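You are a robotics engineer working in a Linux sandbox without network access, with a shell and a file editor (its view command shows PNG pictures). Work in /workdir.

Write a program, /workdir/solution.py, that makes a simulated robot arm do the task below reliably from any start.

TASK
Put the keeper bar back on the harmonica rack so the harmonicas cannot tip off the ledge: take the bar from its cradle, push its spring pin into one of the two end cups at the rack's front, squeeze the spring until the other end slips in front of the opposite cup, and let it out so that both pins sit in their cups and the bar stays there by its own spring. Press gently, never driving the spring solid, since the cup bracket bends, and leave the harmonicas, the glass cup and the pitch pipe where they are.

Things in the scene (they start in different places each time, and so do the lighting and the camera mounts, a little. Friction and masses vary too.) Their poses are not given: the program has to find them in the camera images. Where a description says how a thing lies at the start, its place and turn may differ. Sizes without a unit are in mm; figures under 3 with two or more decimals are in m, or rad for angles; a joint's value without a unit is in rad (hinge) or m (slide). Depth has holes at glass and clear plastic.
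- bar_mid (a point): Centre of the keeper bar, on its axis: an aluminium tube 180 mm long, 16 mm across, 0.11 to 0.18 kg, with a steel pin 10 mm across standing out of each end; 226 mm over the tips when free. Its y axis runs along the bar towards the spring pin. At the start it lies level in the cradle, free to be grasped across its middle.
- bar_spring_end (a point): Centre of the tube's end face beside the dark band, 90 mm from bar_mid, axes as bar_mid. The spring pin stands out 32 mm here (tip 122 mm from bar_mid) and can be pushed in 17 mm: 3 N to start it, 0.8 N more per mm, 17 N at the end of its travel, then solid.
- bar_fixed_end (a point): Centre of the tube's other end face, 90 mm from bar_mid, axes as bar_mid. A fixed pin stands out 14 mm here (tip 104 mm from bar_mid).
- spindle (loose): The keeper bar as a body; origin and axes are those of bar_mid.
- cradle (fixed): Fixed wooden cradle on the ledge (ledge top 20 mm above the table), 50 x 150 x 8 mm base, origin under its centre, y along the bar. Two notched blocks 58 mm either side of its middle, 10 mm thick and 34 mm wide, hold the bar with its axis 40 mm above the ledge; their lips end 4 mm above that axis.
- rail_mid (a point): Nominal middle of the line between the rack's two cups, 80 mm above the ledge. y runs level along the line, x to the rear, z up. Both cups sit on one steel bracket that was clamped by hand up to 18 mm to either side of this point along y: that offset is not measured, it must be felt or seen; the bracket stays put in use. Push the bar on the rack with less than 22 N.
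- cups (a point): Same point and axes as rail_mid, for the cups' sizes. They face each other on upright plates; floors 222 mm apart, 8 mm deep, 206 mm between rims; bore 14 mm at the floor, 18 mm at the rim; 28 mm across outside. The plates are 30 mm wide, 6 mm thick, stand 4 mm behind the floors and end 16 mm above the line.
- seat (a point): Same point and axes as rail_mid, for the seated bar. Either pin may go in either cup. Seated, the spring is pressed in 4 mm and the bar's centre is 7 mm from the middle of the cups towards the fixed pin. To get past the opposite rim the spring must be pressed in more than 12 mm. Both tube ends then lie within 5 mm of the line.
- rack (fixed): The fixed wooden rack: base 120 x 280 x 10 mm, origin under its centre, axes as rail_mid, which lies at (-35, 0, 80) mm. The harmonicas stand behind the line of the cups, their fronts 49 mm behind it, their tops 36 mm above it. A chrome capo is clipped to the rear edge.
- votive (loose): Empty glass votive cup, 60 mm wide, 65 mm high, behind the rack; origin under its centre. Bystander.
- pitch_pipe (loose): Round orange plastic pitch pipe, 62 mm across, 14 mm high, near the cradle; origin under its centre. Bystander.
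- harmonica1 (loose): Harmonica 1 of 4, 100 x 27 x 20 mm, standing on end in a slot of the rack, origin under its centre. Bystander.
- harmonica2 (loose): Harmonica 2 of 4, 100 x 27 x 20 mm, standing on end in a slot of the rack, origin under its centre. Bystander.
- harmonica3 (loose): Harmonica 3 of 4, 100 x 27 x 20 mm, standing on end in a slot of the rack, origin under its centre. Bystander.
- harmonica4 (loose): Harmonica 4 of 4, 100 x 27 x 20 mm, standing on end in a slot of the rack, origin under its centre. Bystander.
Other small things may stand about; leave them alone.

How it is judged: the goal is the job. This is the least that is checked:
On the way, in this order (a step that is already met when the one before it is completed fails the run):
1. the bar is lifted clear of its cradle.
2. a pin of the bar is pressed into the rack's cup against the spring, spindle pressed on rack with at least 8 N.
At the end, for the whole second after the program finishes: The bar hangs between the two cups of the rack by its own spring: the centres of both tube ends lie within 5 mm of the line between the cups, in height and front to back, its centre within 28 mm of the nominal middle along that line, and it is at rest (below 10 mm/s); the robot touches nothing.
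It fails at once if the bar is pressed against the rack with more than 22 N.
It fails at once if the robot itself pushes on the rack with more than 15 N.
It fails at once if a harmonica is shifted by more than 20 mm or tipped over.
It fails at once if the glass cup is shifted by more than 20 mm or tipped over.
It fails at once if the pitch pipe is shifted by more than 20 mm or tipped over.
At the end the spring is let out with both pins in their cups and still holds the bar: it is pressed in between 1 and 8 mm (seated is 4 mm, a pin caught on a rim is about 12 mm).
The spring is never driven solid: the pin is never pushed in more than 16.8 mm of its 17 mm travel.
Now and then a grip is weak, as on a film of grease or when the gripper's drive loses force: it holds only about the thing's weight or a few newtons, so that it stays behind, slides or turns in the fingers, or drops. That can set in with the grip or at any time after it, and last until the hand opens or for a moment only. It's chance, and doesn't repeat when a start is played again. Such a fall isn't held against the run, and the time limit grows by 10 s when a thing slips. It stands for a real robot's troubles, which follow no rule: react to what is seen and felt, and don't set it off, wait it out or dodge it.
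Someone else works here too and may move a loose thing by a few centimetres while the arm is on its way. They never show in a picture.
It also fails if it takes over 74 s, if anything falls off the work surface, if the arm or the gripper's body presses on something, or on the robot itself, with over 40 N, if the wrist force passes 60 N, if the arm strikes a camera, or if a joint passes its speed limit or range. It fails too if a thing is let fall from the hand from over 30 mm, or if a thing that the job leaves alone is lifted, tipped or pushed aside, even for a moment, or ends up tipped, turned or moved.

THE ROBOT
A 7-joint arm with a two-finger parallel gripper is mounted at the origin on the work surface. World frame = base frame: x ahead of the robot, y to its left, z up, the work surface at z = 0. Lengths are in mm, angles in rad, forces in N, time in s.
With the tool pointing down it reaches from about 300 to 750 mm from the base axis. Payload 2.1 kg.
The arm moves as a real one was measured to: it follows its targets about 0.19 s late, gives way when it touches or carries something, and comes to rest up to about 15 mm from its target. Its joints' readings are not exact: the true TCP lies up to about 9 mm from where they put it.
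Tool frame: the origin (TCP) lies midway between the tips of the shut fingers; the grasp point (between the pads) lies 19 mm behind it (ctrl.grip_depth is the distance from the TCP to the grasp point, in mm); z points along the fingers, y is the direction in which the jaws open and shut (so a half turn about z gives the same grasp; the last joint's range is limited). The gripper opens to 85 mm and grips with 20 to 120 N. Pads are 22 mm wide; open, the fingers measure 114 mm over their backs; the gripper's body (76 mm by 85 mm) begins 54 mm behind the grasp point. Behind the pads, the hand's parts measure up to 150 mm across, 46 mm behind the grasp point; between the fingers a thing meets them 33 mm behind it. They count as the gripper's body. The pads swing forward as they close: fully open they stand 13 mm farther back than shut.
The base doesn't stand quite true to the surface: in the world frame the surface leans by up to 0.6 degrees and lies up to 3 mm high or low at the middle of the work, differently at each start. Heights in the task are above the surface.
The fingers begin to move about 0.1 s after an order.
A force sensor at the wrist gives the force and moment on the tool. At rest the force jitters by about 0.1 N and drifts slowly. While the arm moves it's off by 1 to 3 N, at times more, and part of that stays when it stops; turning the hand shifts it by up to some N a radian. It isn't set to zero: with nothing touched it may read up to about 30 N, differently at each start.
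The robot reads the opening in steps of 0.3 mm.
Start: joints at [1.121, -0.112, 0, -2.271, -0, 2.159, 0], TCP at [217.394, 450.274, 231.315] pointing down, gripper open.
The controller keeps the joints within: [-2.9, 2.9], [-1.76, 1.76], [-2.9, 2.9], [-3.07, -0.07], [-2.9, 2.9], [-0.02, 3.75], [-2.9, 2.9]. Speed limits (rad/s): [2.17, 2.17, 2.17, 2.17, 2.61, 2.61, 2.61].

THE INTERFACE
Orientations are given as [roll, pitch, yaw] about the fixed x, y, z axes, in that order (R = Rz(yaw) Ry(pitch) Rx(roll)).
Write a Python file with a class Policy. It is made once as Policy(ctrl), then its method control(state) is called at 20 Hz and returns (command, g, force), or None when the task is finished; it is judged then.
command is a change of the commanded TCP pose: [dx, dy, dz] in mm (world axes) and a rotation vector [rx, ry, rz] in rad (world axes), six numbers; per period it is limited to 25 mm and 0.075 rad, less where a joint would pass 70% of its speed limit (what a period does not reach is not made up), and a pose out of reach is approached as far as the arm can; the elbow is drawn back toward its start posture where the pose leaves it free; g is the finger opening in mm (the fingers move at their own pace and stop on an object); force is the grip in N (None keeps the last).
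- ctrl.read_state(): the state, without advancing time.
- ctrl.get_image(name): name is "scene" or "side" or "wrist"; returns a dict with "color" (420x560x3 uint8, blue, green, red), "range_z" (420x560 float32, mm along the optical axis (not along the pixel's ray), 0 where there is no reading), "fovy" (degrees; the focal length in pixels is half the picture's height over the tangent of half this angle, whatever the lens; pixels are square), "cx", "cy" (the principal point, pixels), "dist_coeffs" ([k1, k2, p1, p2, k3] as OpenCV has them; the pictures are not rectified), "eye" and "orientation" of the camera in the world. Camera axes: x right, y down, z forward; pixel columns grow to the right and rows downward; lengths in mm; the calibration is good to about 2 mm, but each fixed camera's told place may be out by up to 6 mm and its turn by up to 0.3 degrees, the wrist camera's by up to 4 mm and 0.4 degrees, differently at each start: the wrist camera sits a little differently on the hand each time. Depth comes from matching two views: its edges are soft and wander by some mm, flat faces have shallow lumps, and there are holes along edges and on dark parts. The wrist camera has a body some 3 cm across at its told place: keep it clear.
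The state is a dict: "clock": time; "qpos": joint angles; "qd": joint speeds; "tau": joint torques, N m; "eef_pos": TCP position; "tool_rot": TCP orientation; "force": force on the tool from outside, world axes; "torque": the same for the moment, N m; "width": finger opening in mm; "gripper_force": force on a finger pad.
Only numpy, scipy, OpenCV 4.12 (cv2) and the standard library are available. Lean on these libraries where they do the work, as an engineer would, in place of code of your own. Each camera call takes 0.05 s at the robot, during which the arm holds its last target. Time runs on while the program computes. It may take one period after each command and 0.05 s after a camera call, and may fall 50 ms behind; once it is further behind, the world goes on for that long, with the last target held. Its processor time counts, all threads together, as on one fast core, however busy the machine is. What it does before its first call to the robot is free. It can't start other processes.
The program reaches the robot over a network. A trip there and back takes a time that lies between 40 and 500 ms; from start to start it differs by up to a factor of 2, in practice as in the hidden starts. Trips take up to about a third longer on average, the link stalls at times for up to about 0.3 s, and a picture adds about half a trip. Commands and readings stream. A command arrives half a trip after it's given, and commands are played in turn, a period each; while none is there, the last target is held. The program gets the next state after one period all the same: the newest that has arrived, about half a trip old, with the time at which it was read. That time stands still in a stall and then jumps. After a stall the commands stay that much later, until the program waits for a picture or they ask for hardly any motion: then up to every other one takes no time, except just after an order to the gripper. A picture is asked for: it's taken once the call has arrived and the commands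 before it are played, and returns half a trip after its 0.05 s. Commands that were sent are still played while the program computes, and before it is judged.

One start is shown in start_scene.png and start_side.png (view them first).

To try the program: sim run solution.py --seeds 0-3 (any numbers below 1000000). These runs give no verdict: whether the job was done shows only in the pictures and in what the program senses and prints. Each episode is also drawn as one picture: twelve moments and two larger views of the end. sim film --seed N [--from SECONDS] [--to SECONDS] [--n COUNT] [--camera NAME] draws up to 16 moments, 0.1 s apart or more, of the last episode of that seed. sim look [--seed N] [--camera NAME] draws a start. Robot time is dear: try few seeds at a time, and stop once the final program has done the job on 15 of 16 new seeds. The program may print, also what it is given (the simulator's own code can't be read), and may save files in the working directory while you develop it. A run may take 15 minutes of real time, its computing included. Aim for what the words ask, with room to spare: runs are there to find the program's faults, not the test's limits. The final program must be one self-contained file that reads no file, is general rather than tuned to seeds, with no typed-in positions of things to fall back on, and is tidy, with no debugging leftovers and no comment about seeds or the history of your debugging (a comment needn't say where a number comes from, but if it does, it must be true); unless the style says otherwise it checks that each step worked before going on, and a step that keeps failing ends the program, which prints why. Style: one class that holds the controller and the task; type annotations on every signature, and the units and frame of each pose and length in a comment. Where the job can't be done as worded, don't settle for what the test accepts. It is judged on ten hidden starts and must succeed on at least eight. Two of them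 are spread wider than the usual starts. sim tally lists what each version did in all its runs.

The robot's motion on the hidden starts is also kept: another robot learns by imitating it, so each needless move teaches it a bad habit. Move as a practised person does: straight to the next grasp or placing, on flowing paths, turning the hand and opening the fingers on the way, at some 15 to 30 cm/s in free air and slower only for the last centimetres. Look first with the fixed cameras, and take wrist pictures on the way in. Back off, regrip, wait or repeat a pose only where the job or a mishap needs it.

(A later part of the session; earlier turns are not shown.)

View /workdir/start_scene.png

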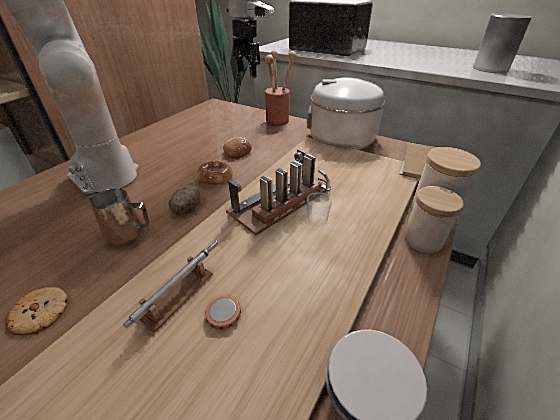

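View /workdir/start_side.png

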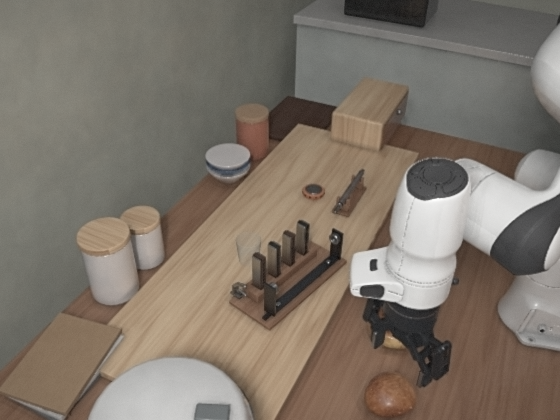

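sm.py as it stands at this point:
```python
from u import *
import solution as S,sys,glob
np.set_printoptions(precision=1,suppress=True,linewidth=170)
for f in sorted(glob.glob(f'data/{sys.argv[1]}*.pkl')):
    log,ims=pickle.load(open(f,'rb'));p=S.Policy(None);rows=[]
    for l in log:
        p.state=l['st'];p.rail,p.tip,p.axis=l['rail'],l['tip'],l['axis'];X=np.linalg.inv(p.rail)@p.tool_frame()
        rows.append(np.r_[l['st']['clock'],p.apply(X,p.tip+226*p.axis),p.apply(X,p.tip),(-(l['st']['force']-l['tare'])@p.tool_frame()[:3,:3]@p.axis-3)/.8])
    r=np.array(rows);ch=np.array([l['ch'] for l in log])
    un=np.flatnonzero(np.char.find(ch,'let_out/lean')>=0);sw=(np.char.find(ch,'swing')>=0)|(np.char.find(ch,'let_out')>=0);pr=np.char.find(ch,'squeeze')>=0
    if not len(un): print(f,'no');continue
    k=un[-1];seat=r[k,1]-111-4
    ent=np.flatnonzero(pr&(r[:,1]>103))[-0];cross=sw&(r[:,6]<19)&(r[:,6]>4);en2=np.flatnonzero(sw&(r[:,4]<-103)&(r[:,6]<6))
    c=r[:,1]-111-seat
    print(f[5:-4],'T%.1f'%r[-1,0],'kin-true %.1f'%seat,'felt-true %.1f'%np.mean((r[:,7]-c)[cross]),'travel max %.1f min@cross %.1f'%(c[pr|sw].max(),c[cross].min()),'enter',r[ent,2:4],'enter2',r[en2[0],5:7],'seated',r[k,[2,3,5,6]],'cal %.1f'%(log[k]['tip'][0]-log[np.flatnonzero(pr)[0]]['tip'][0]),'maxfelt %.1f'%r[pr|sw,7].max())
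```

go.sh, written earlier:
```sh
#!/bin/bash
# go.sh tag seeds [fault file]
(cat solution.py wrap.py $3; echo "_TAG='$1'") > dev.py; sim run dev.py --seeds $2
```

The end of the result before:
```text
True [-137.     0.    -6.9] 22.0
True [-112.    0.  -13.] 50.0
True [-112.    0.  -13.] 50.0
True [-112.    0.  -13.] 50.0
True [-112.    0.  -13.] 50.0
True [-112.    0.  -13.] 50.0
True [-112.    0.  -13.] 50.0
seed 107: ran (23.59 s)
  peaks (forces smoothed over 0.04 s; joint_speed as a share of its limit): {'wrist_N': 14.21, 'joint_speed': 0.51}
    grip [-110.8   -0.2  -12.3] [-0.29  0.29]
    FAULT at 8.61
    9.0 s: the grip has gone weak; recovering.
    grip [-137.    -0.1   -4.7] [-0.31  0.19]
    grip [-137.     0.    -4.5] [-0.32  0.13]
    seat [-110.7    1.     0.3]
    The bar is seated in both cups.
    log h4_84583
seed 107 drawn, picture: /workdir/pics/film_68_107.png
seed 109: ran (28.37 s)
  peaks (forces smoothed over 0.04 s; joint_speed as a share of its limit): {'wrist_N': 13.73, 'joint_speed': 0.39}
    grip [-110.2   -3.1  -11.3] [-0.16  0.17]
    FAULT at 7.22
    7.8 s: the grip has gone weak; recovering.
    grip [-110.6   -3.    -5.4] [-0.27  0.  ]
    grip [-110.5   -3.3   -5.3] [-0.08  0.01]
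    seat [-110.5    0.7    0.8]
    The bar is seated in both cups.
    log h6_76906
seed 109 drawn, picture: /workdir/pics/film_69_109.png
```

```bash
cd /workdir && awk 'length>120{print FNR": "length}' solution.py; md5sum solution.py; sim run solution.py --seeds 200-207
```

```text
e3b7729079c2edd77d4d3178a9129cf1  solution.py
seed 200: ran (24.22 s)
  peaks (forces smoothed over 0.04 s; joint_speed as a share of its limit): {'wrist_N': 14.34, 'joint_speed': 0.5}
  printed:
    6.5 s: the grip has gone weak; recovering.
    The bar is seated in both cups.
seed 201: ran (17.95 s)
  peaks (forces smoothed over 0.04 s; joint_speed as a share of its limit): {'wrist_N': 14.13, 'joint_speed': 0.44}
  printed:
    The bar is seated in both cups.
seed 202: ran (19.69 s)
  peaks (forces smoothed over 0.04 s; joint_speed as a share of its limit): {'wrist_N': 14.44, 'joint_speed': 0.42}
  printed:
    The bar is seated in both cups.
seed 203: ran (21.84 s)
  peaks (forces smoothed over 0.04 s; joint_speed as a share of its limit): {'wrist_N': 14.79, 'joint_speed': 0.53}
  printed:
    6.2 s: the grip has gone weak; recovering.
    9.4 s: the grip has gone weak; recovering.
    The bar is seated in both cups.
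seed 204: ran (18.24 s)
  peaks (forces smoothed over 0.04 s; joint_speed as a share of its limit): {'wrist_N': 14.54, 'joint_speed': 0.4}
  printed:
    The bar is seated in both cups.
seed 205: ran (18.46 s)
  peaks (forces smoothed over 0.04 s; joint_speed as a share of its limit): {'wrist_N': 14.21, 'joint_speed': 0.35}
  printed:
    The bar is seated in both cups.
seed 206: ran (18.65 s)
  peaks (forces smoothed over 0.04 s; joint_speed as a share of its limit): {'wrist_N': 14.3, 'joint_speed': 0.49}
  printed:
    The bar is seated in both cups.
seed 207: ran (18.22 s)
  peaks (forces smoothed over 0.04 s; joint_speed as a share of its limit): {'wrist_N': 14.11, 'joint_speed': 0.34}
  printed:
    The bar is seated in both cups.
seed 200 drawn, picture: /workdir/pics/film_77_200.png
seed 201 drawn, picture: /workdir/pics/film_77_201.png
seed 202 drawn, picture: /workdir/pics/film_77_202.png
seed 203 drawn, picture: /workdir/pics/film_77_203.png
seed 204 drawn, picture: /workdir/pics/film_77_204.png
seed 205 drawn, picture: /workdir/pics/film_77_205.png
seed 206 drawn, picture: /workdir/pics/film_77_206.png
seed 207 drawn, picture: /workdir/pics/film_77_207.png
8 run
```

```bash
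cd /workdir && cp pics/film_77_203.png k203.png; cp pics/film_77_200.png k200.png; ./go.sh i 203; python3 sm.py i_
```

View /workdir/pics/film_77_203.png

View /workdir/pics/film_77_200.png

```text
seed 203: ran (20.7 s)
  peaks (forces smoothed over 0.04 s; joint_speed as a share of its limit): {'wrist_N': 14.7, 'joint_speed': 0.53}
  printed:
    grip [-111.4   -0.4  -11.7] [0.11 0.01]
    6.8 s: the grip has gone weak; recovering.
    grip [-111.1   -0.3  -12.3] [0.11 1.63]
    seat [-110.5    1.4    0.5]
    The bar is seated in both cups.
    log i_72437
seed 203 drawn, picture: /workdir/pics/film_78_203.png
1 run
i_72437 T19.0 kin-true 1.1 felt-true -0.2 travel max 14.8 min@cross 14.6 enter [-1.4  0.2] enter2 [ 0.5 -1.3] seated [-0.4  0.4  1.2 -0.4] cal -0.1 maxfelt 15.2
```

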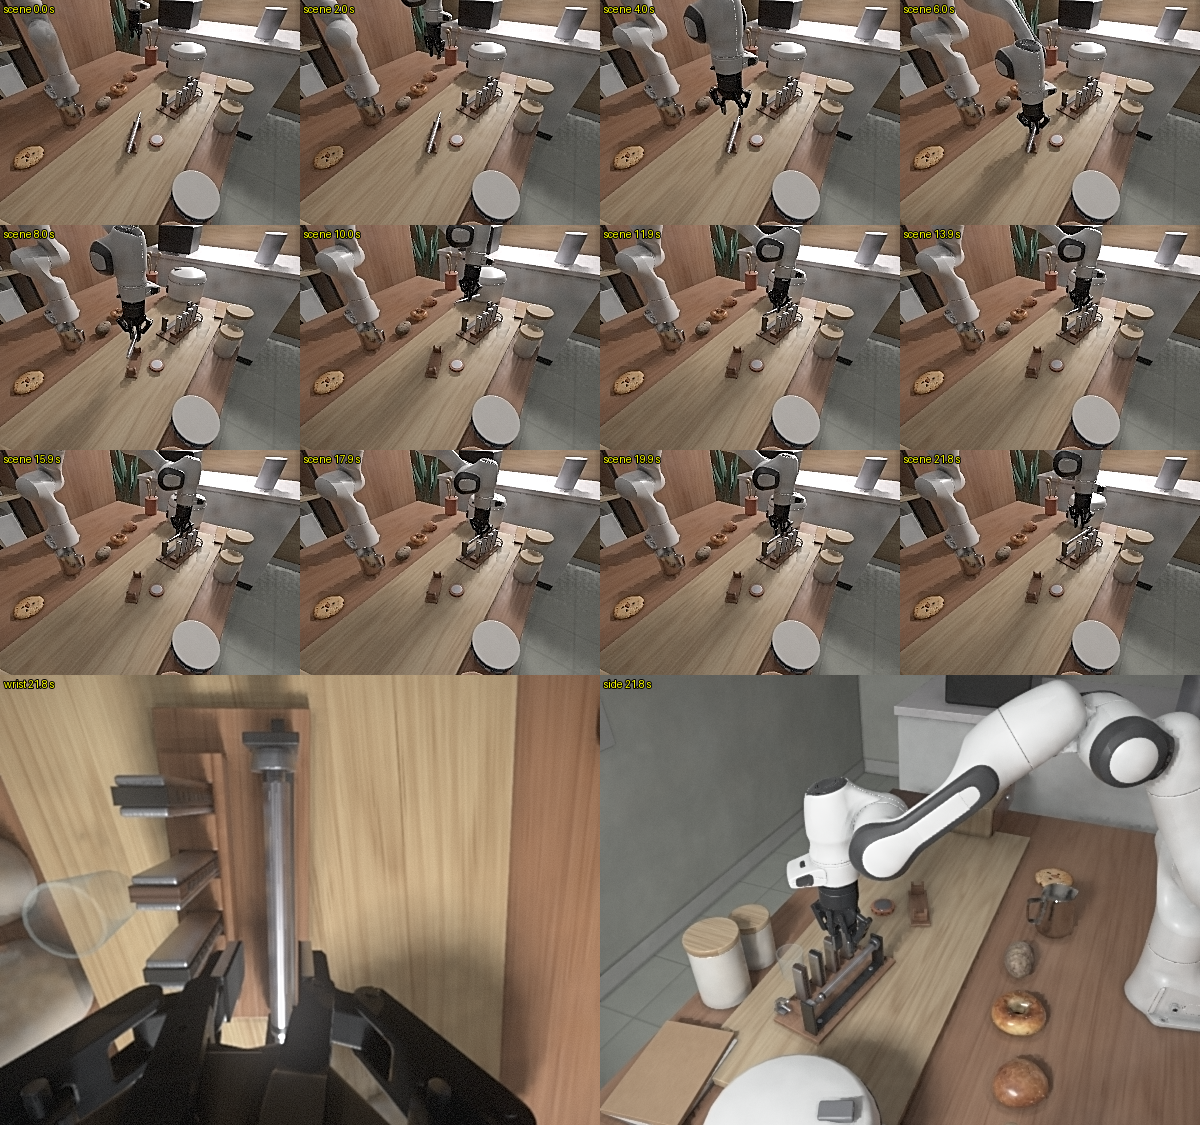

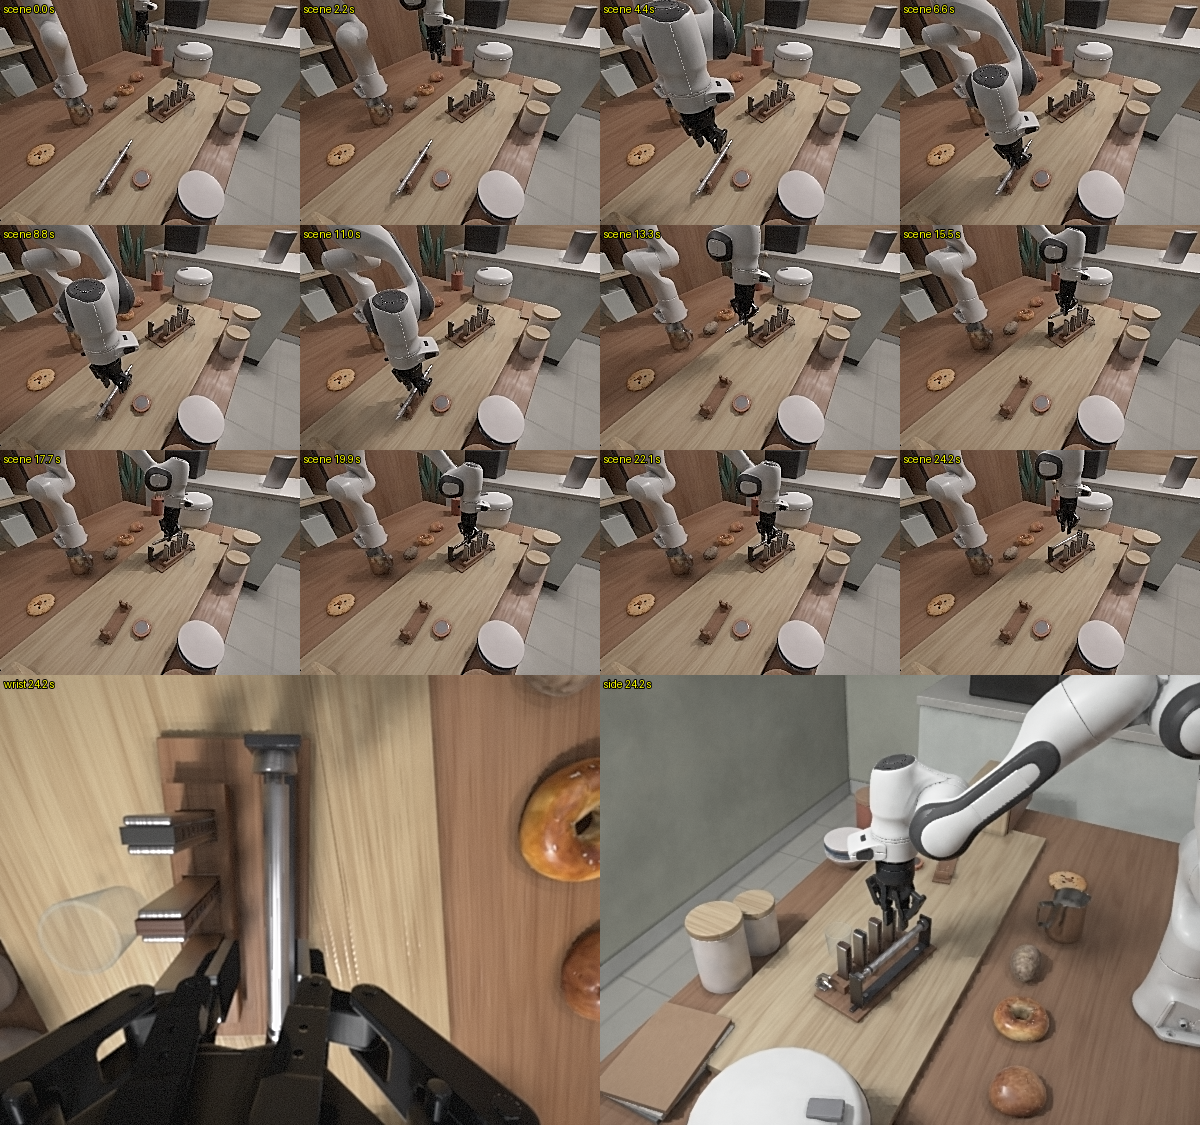

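```bash
cd /workdir && python3 - <<'E'
import pickle,numpy as np,glob
np.set_printoptions(precision=1,suppress=True,linewidth=170)
log,ims=pickle.load(open('data/i_72437.pkl','rb'))
for l in log:
    s=l['st']
    if 5.6<s['clock']<8.2: print('%.2f'%s['clock'],np.array(s['eef_pos']),'%.1f %.1f'%(s['width'],s['gripper_force']),np.array(s['force']),l['ch'])
for f in sorted(glob.glob('data/[b-i]_*.pkl')):
    try: log,ims=pickle.load(open(f,'rb'))
    except Exception as e: continue
    g=np.array([(l['st']['clock'],l['st']['gripper_force'],l['st']['width']) for l in log if any(k in l['ch'] for k in('carry','lower','squeeze','swing','let_out'))])
    if len(g)>20:
        g=g[5:];lo=g[g[:,1]<70]
        print(f,len(lo),'min %.0f'%g[:,1].min(),lo[[0,-1],0] if len(lo) else '')
E
```

```text
5.65 [588.7 -75.   51.3] 50.0 0.0 [-3.5  7.8  2.7] take_hold/grip
5.70 [588.7 -75.   51.1] 46.4 0.0 [-3.6  7.6  2.8] take_hold/grip
5.75 [588.7 -75.1  50.9] 39.3 0.0 [-3.7  7.5  2.8] take_hold/grip
5.80 [588.8 -75.2  50.8] 31.7 0.0 [-3.8  7.4  2.7] take_hold/grip
5.85 [588.9 -75.3  50.7] 24.1 0.0 [-3.8  7.3  2.5] take_hold/grip
5.90 [589.  -75.3  50.5] 16.8 0.6 [-2.1  7.7  3.4] take_hold/grip
5.96 [589.3 -75.4  50.9] 13.6 78.0 [-3.9  7.2  1.8] take_hold
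6.25 [589.2 -75.4  50.8] 13.4 78.0 [-3.5  7.6  3.7] carry_to_rack/go_over/glide
6.28 [589.2 -75.5  50.8] 13.4 78.0 [-3.5  7.6  3.7] carry_to_rack/go_over/glide
6.28 [589.2 -75.5  50.8] 13.4 78.0 [-3.5  7.6  3.7] carry_to_rack/go_over/glide
6.39 [589.3 -75.5  50.9] 13.4 78.0 [-4.1  7.5  3.2] carry_to_rack/go_over/glide
6.43 [589.3 -75.4  50.9] 13.4 78.0 [-4.1  7.4  2.6] carry_to_rack/go_over/glide
6.50 [589.3 -75.5  50.9] 13.4 78.0 [-4.1  7.4  2.4] carry_to_rack/go_over/glide
6.55 [589.4 -75.5  51.1] 13.4 77.9 [-3.8  7.4  0.9] carry_to_rack/go_over/glide
6.59 [589.6 -75.5  51.7] 14.7 33.1 [-4.   7.7  0.7] carry_to_rack/go_over/glide
6.64 [590.2 -75.4  53.4] 15.5 12.6 [-3.8  7.1  0.8] carry_to_rack/go_over/glide
6.69 [590.6 -75.3  56.4] 14.1 49.3 [-3.9  6.9 -0.1] carry_to_rack/go_over/glide
6.75 [590.8 -75.2  61.7] 13.4 78.0 [-3.6  7.5  0. ] carry_to_rack/go_over/glide
6.79 [590.8 -75.   66.7] 13.4 78.0 [-3.4  7.6 -0.5] recover/settle
6.83 [590.6 -74.8  72.4] 13.4 78.0 [-4.   7.3  1.3] recover/settle
6.89 [590.3 -74.6  80.1] 13.4 78.0 [-4.6  7.7  2.1] recover/settle
6.94 [589.8 -74.5  85.2] 13.4 78.0 [-4.7  7.3  2.4] recover/settle
6.99 [589.5 -74.4  88.8] 13.4 78.0 [-4.3  8.   2.3] carry_to_rack/go_over/glide
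7.04 [589.2 -74.4  90.6] 13.4 78.0 [-4.2  7.9  2.3] carry_to_rack/go_over/glide
7.09 [589.2 -74.5  91. ] 13.4 78.0 [-3.9  7.7  1.1] carry_to_rack/go_over/glide
7.14 [589.2 -74.7  91.2] 13.4 78.0 [-4.1  7.8  1.1] carry_to_rack/go_over/glide
7.20 [589.4 -74.8  91.7] 13.4 78.0 [-3.9  7.4  1.3] carry_to_rack/go_over/glide
7.25 [589.5 -74.9  92.1] 13.4 78.0 [-3.7  7.4  1. ] carry_to_rack/go_over/glide
7.30 [589.5 -74.8  92.8] 13.4 78.0 [-3.6  7.2  0.5] carry_to_rack/go_over/glide
7.35 [589.5 -74.8  94.3] 13.4 78.0 [-4.1  7.8 -0.2] carry_to_rack/go_over/glide
7.40 [589.8 -74.8  96.9] 13.4 78.0 [-4.6  8.3  0.2] carry_to_rack/go_over/glide
7.45 [590.4 -74.7 101. ] 13.4 78.0 [-4.   7.   0.1] carry_to_rack/go_over/glide
7.50 [591.1 -74.7 106.2] 13.4 78.0 [-4.2  7.4  0.3] carry_to_rack/go_over/glide
7.54 [591.6 -74.6 111.3] 13.4 78.0 [-3.9  7.1  0.9] carry_to_rack/go_over/glide
7.59 [592.  -74.4 118.1] 13.4 78.0 [-4.   7.2  0.9] carry_to_rack/go_over/glide
7.64 [592.3 -73.9 125.2] 13.4 78.0 [-3.3  7.1  0.8] carry_to_rack/go_over/glide
7.69 [592.3 -72.7 132.3] 13.4 78.0 [-4.1  6.7  2.5] carry_to_rack/go_over/glide
7.74 [592.1 -70.5 139.1] 13.4 78.0 [-3.3  6.4  2.5] carry_to_rack/go_over/glide
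7.79 [591.6 -67.4 145.1] 13.4 78.0 [-4.4  5.8  1.9] carry_to_rack/go_over/glide
7.85 [590.8 -62.4 151. ] 13.4 78.0 [-4.4  6.3  2.4] carry_to_rack/go_over/glide
7.89 [590.3 -57.8 154.4] 13.4 78.0 [-3.8  6.8  1.7] carry_to_rack/go_over/glide
7.94 [589.8 -51.3 157.4] 13.4 78.0 [-3.   6.1  1.1] carry_to_rack/go_over/glide
7.99 [589.5 -43.7 159.2] 13.4 78.0 [-3.8  6.5  1.8] carry_to_rack/go_over/glide
8.03 [588.8 -36.5 160. ] 13.4 78.0 [-2.8  6.6  0.6] carry_to_rack/go_over/glide
8.09 [587.6 -25.1 160.5] 13.4 78.0 [-3.2  6.6  0.8] carry_to_rack/go_over/glide
8.14 [586.4 -14.  160.9] 13.4 78.0 [-3.5  5.8  1.9] carry_to_rack/go_over/glide
8.19 [585.3  -1.7 161.3] 13.4 78.0 [-4.   5.8  0.8] carry_to_rack/go_over/glide
data/b_54498.pkl 0 min 78 
data/b_68103.pkl 39 min 61 [6.6 8.5]
data/b_73622.pkl 0 min 78 
data/b_75893.pkl 0 min 78 
data/b_80994.pkl 0 min 78 
data/b_81845.pkl 0 min 78 
data/b_97669.pkl 0 min 78 
data/c_54498.pkl 0 min 78 
data/c_68103.pkl 0 min 78 
data/c_69044.pkl 0 min 78 
data/c_69354.pkl 0 min 78 
data/c_73622.pkl 0 min 78 
data/c_75893.pkl 0 min 78 
data/c_81845.pkl 0 min 78 
data/c_97669.pkl 0 min 78 
data/d_56854.pkl 0 min 78 
data/d_57844.pkl 0 min 78 
data/d_63707.pkl 0 min 78 
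data/d_67198.pkl 0 min 78 
data/d_68589.pkl 0 min 78 
data/d_71527.pkl 0 min 78 
data/d_74003.pkl 0 min 78 
data/d_74058.pkl 0 min 78 
data/d_77105.pkl 0 min 78 
data/d_77926.pkl 0 min 78 
data/d_91345.pkl 0 min 78 
data/g_59133.pkl 0 min 78 
data/g_89066.pkl 0 min 78 
data/g_92191.pkl 0 min 78 
data/g_96356.pkl 0 min 78 
data/i_72437.pkl 3 min 13 [6.6 6.7]
```

```bash
cd /workdir && md5sum solution.py; sim run solution.py --seeds 208-215
```

```text
e3b7729079c2edd77d4d3178a9129cf1  solution.py
seed 208: ran (18.67 s)
  peaks (forces smoothed over 0.04 s; joint_speed as a share of its limit): {'wrist_N': 14.28, 'joint_speed': 0.47}
  printed:
    The bar is seated in both cups.
seed 209: ran (18.55 s)
  peaks (forces smoothed over 0.04 s; joint_speed as a share of its limit): {'wrist_N': 14.09, 'joint_speed': 0.54}
  printed:
    The bar is seated in both cups.
seed 210: ran (18.36 s)
  peaks (forces smoothed over 0.04 s; joint_speed as a share of its limit): {'wrist_N': 13.6, 'joint_speed': 0.45}
  printed:
    The bar is seated in both cups.
seed 211: ran (18.11 s)
  peaks (forces smoothed over 0.04 s; joint_speed as a share of its limit): {'wrist_N': 14.23, 'joint_speed': 0.42}
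  printed:
    The bar is seated in both cups.
seed 212: ran (17.37 s)
  peaks (forces smoothed over 0.04 s; joint_speed as a share of its limit): {'wrist_N': 13.68, 'joint_speed': 0.48}
  printed:
    The bar is seated in both cups.
seed 213: ran (16.72 s)
  peaks (forces smoothed over 0.04 s; joint_speed as a share of its limit): {'wrist_N': 14.2, 'joint_speed': 0.37}
  printed:
    The bar is seated in both cups.
seed 214: ran (18.89 s)
  peaks (forces smoothed over 0.04 s; joint_speed as a share of its limit): {'wrist_N': 13.97, 'joint_speed': 0.35}
  printed:
    The bar is seated in both cups.
seed 215: ran (19.18 s)
  peaks (forces smoothed over 0.04 s; joint_speed as a share of its limit): {'wrist_N': 13.98, 'joint_speed': 0.51}
  printed:
    The bar is seated in both cups.
seed 208 drawn, picture: /workdir/pics/film_86_208.png
seed 209 drawn, picture: /workdir/pics/film_86_209.png
seed 210 drawn, picture: /workdir/pics/film_86_210.png
seed 211 drawn, picture: /workdir/pics/film_86_211.png
seed 212 drawn, picture: /workdir/pics/film_86_212.png
seed 213 drawn, picture: /workdir/pics/film_86_213.png
seed 214 drawn, picture: /workdir/pics/film_86_214.png
seed 215 drawn, picture: /workdir/pics/film_86_215.png
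8 run
```

```bash
cd /workdir && python3 - <<'E'
import cv2,numpy as np
fs=[f'pics/film_77_{i}.png' for i in range(200,208)]+[f'pics/film_86_{i}.png' for i in range(208,216)]
for k in (0,1):
    t=[]
    for f in fs[8*k:8*k+8]:
        im=cv2.imread(f)[675:];a=np.hstack([im[:,20:380],im[:,700:1060]]);cv2.putText(a,f[-7:-4],(5,440),0,.8,(0,255,255),2);t.append(a)
    cv2.imwrite(f'end{k}.png',np.vstack([np.hstack(t[i:i+2]) for i in range(0,8,2)]))
E
sim tally | tail -25
```

View /workdir/end0.png

View /workdir/end1.png

```text
versions 1-17: 56 runs
version 18, dev_f7.py: 1 runs, on seeds 41; peak wrist force 14 N, highest fall 0 mm, largest shift of a thing to be left alone 0 mm
version 19, dev_f8.py: 1 runs, on seeds 42; peak wrist force 14 N, highest fall 2 mm, largest shift of a thing to be left alone 0 mm
version 20, dev.py: 4 runs, on seeds 100-103; peak wrist force 14 N, highest fall 0 mm, largest shift of a thing to be left alone 0 mm
version 21, dev_h1.py: 1 runs, on seeds 104; peak wrist force 15 N, highest fall 0 mm, largest shift of a thing to be left alone 0 mm
version 22, dev_h2.py: 1 runs, on seeds 105; peak wrist force 14 N, highest fall 0 mm, largest shift of a thing to be left alone 0 mm
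version 23, dev_h3.py: 1 runs, on seeds 106; peak wrist force 14 N, highest fall 0 mm, largest shift of a thing to be left alone 0 mm
version 24, dev_h4.py: 1 runs, on seeds 107; peak wrist force 3 N, highest fall 108 mm, largest shift of a thing to be left alone 0 mm
version 25, dev_h5.py: 1 runs, on seeds 108; peak wrist force 14 N, highest fall 0 mm, largest shift of a thing to be left alone 0 mm
version 26, dev_h4.py: 1 runs, on seeds 107; peak wrist force 14 N, highest fall 108 mm, largest shift of a thing to be left alone 0 mm
version 27, dev_h6.py: 1 runs, on seeds 109; peak wrist force 14 N, highest fall 58 mm, largest shift of a thing to be left alone 0 mm
version 28, solution.py as it stands: 16 runs, on seeds 200-215; peak wrist force 15 N, highest fall 0 mm, largest shift of a thing to be left alone 0 mm
version 29, dev.py: 1 runs, on seeds 203; peak wrist force 15 N, highest fall 0 mm, largest shift of a thing to be left alone 0 mm
```

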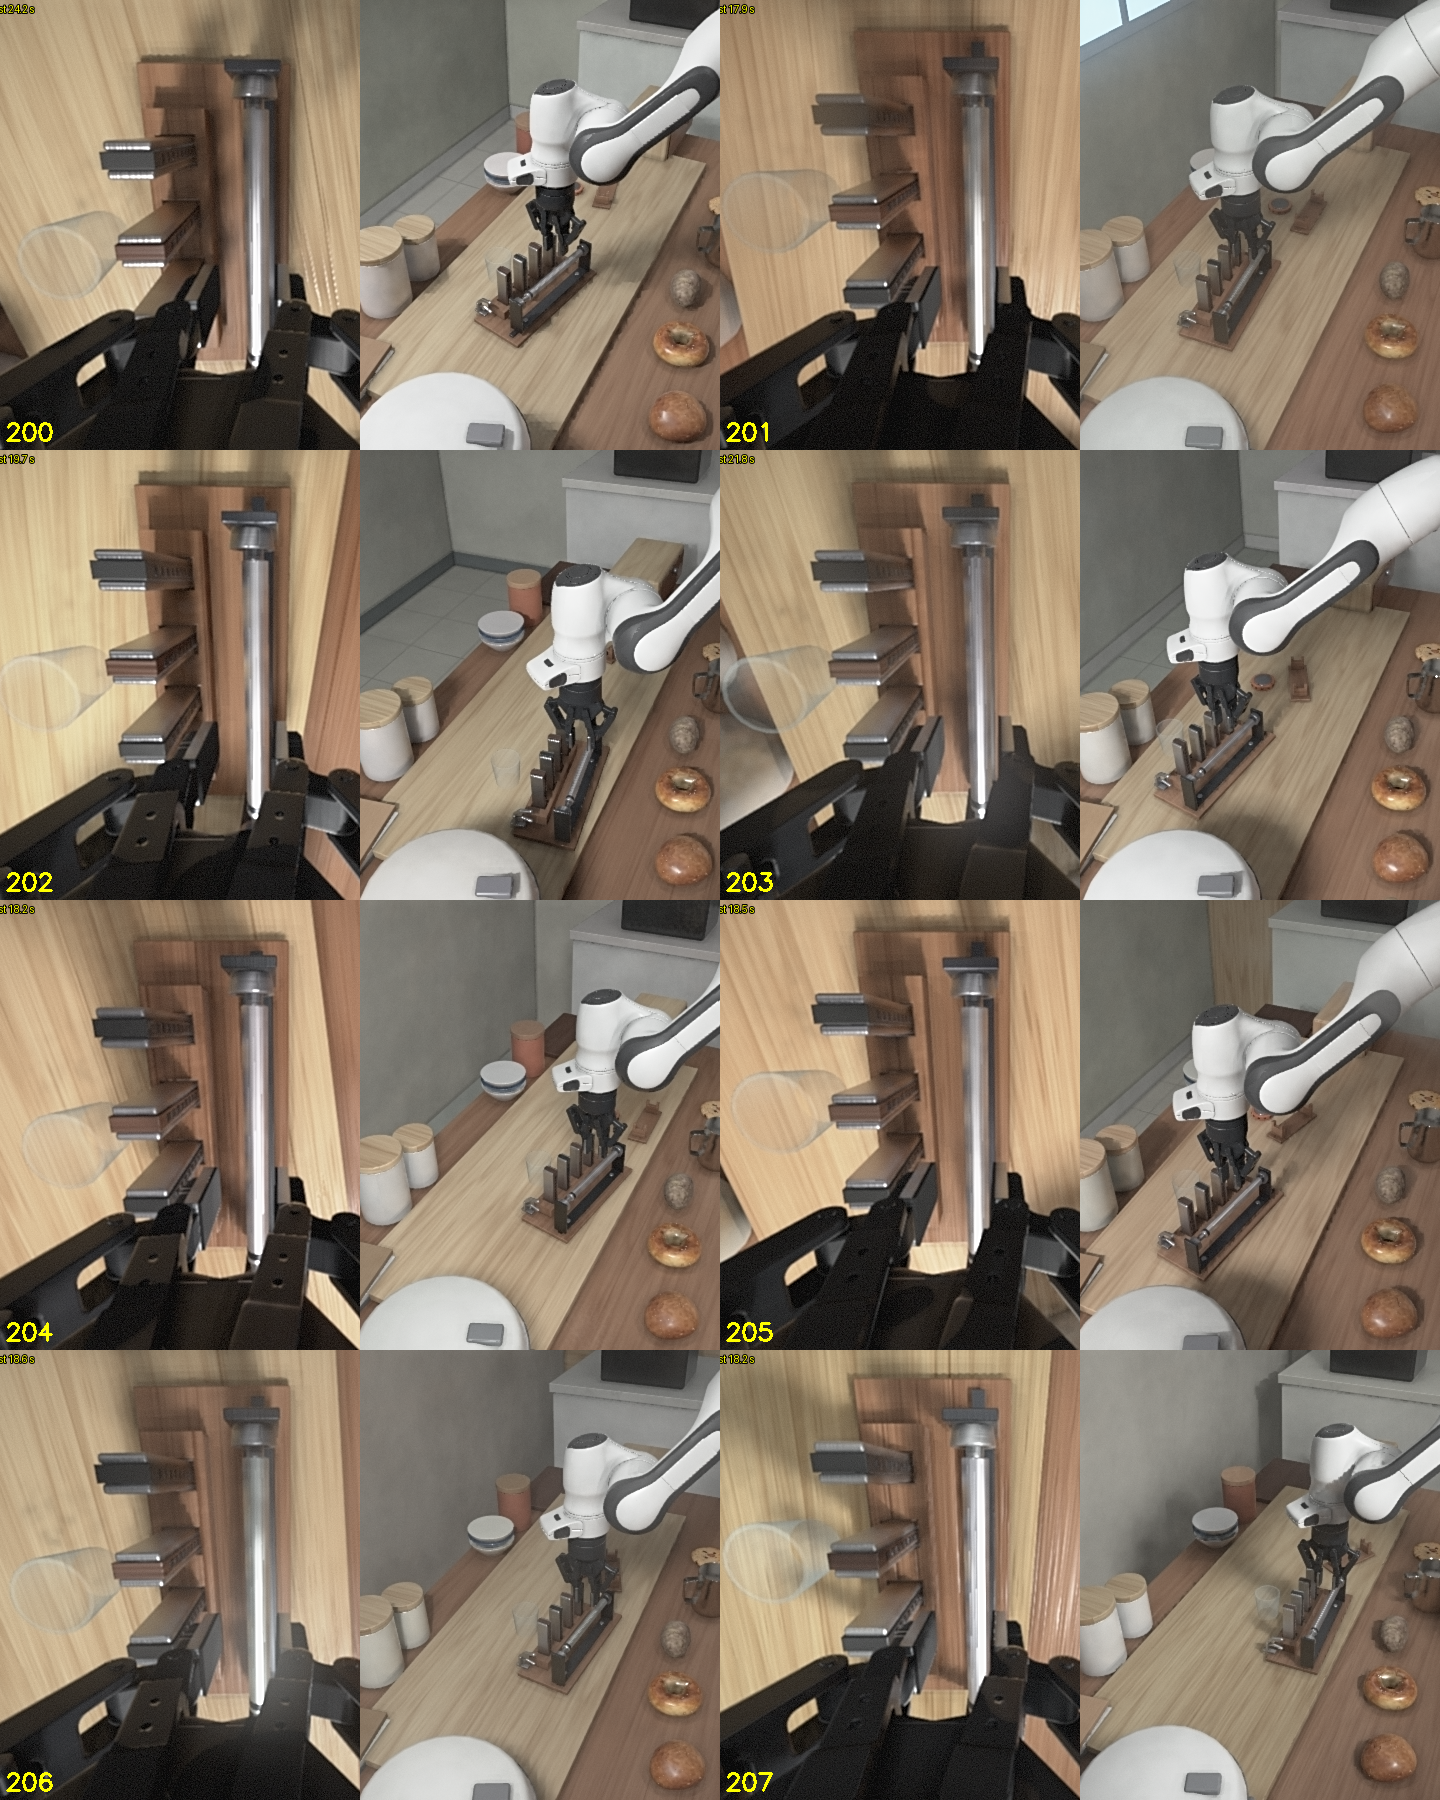

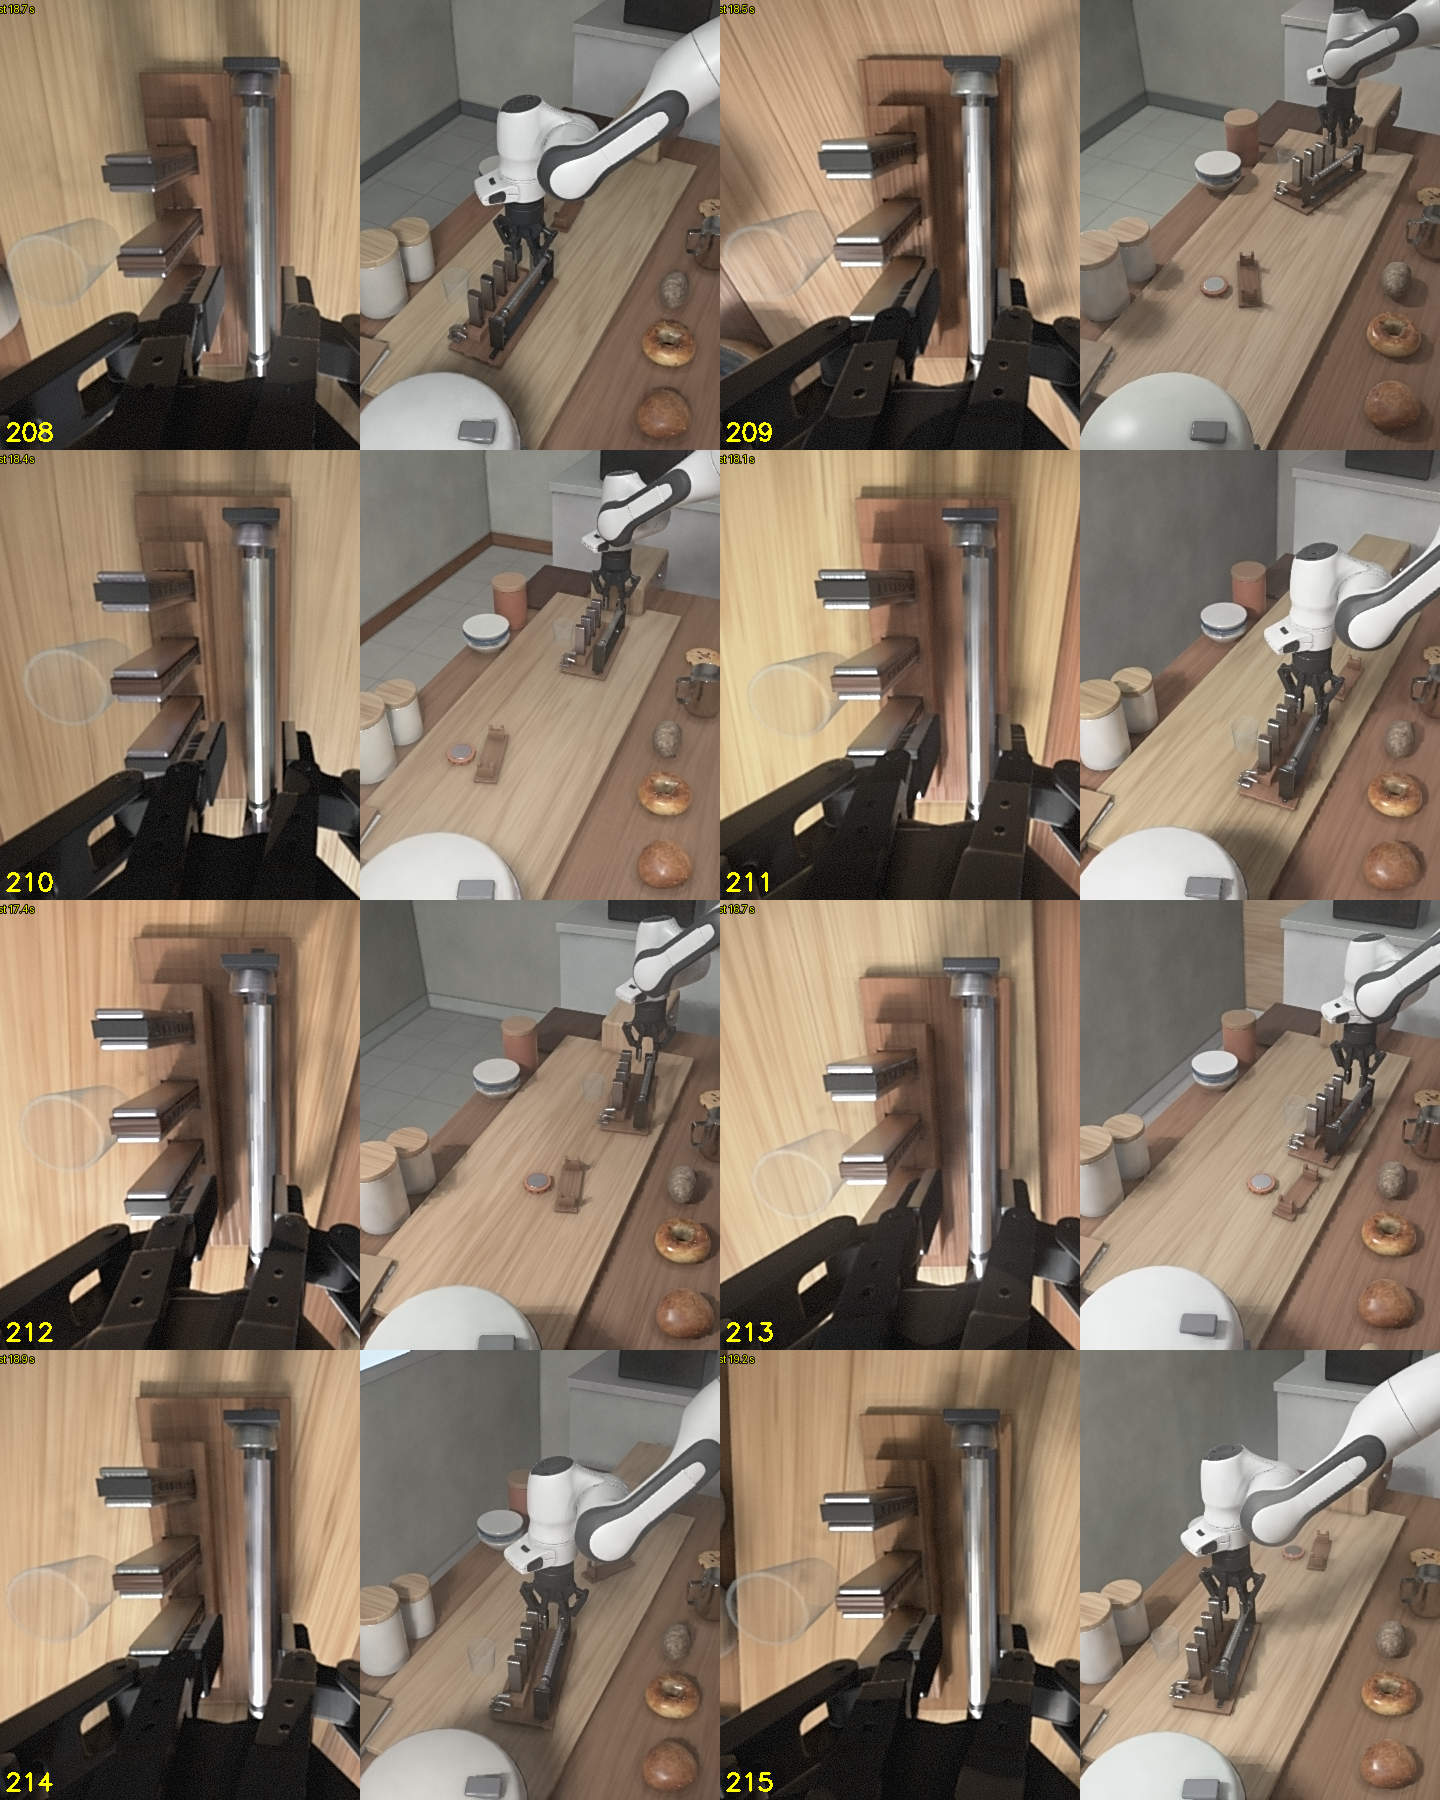

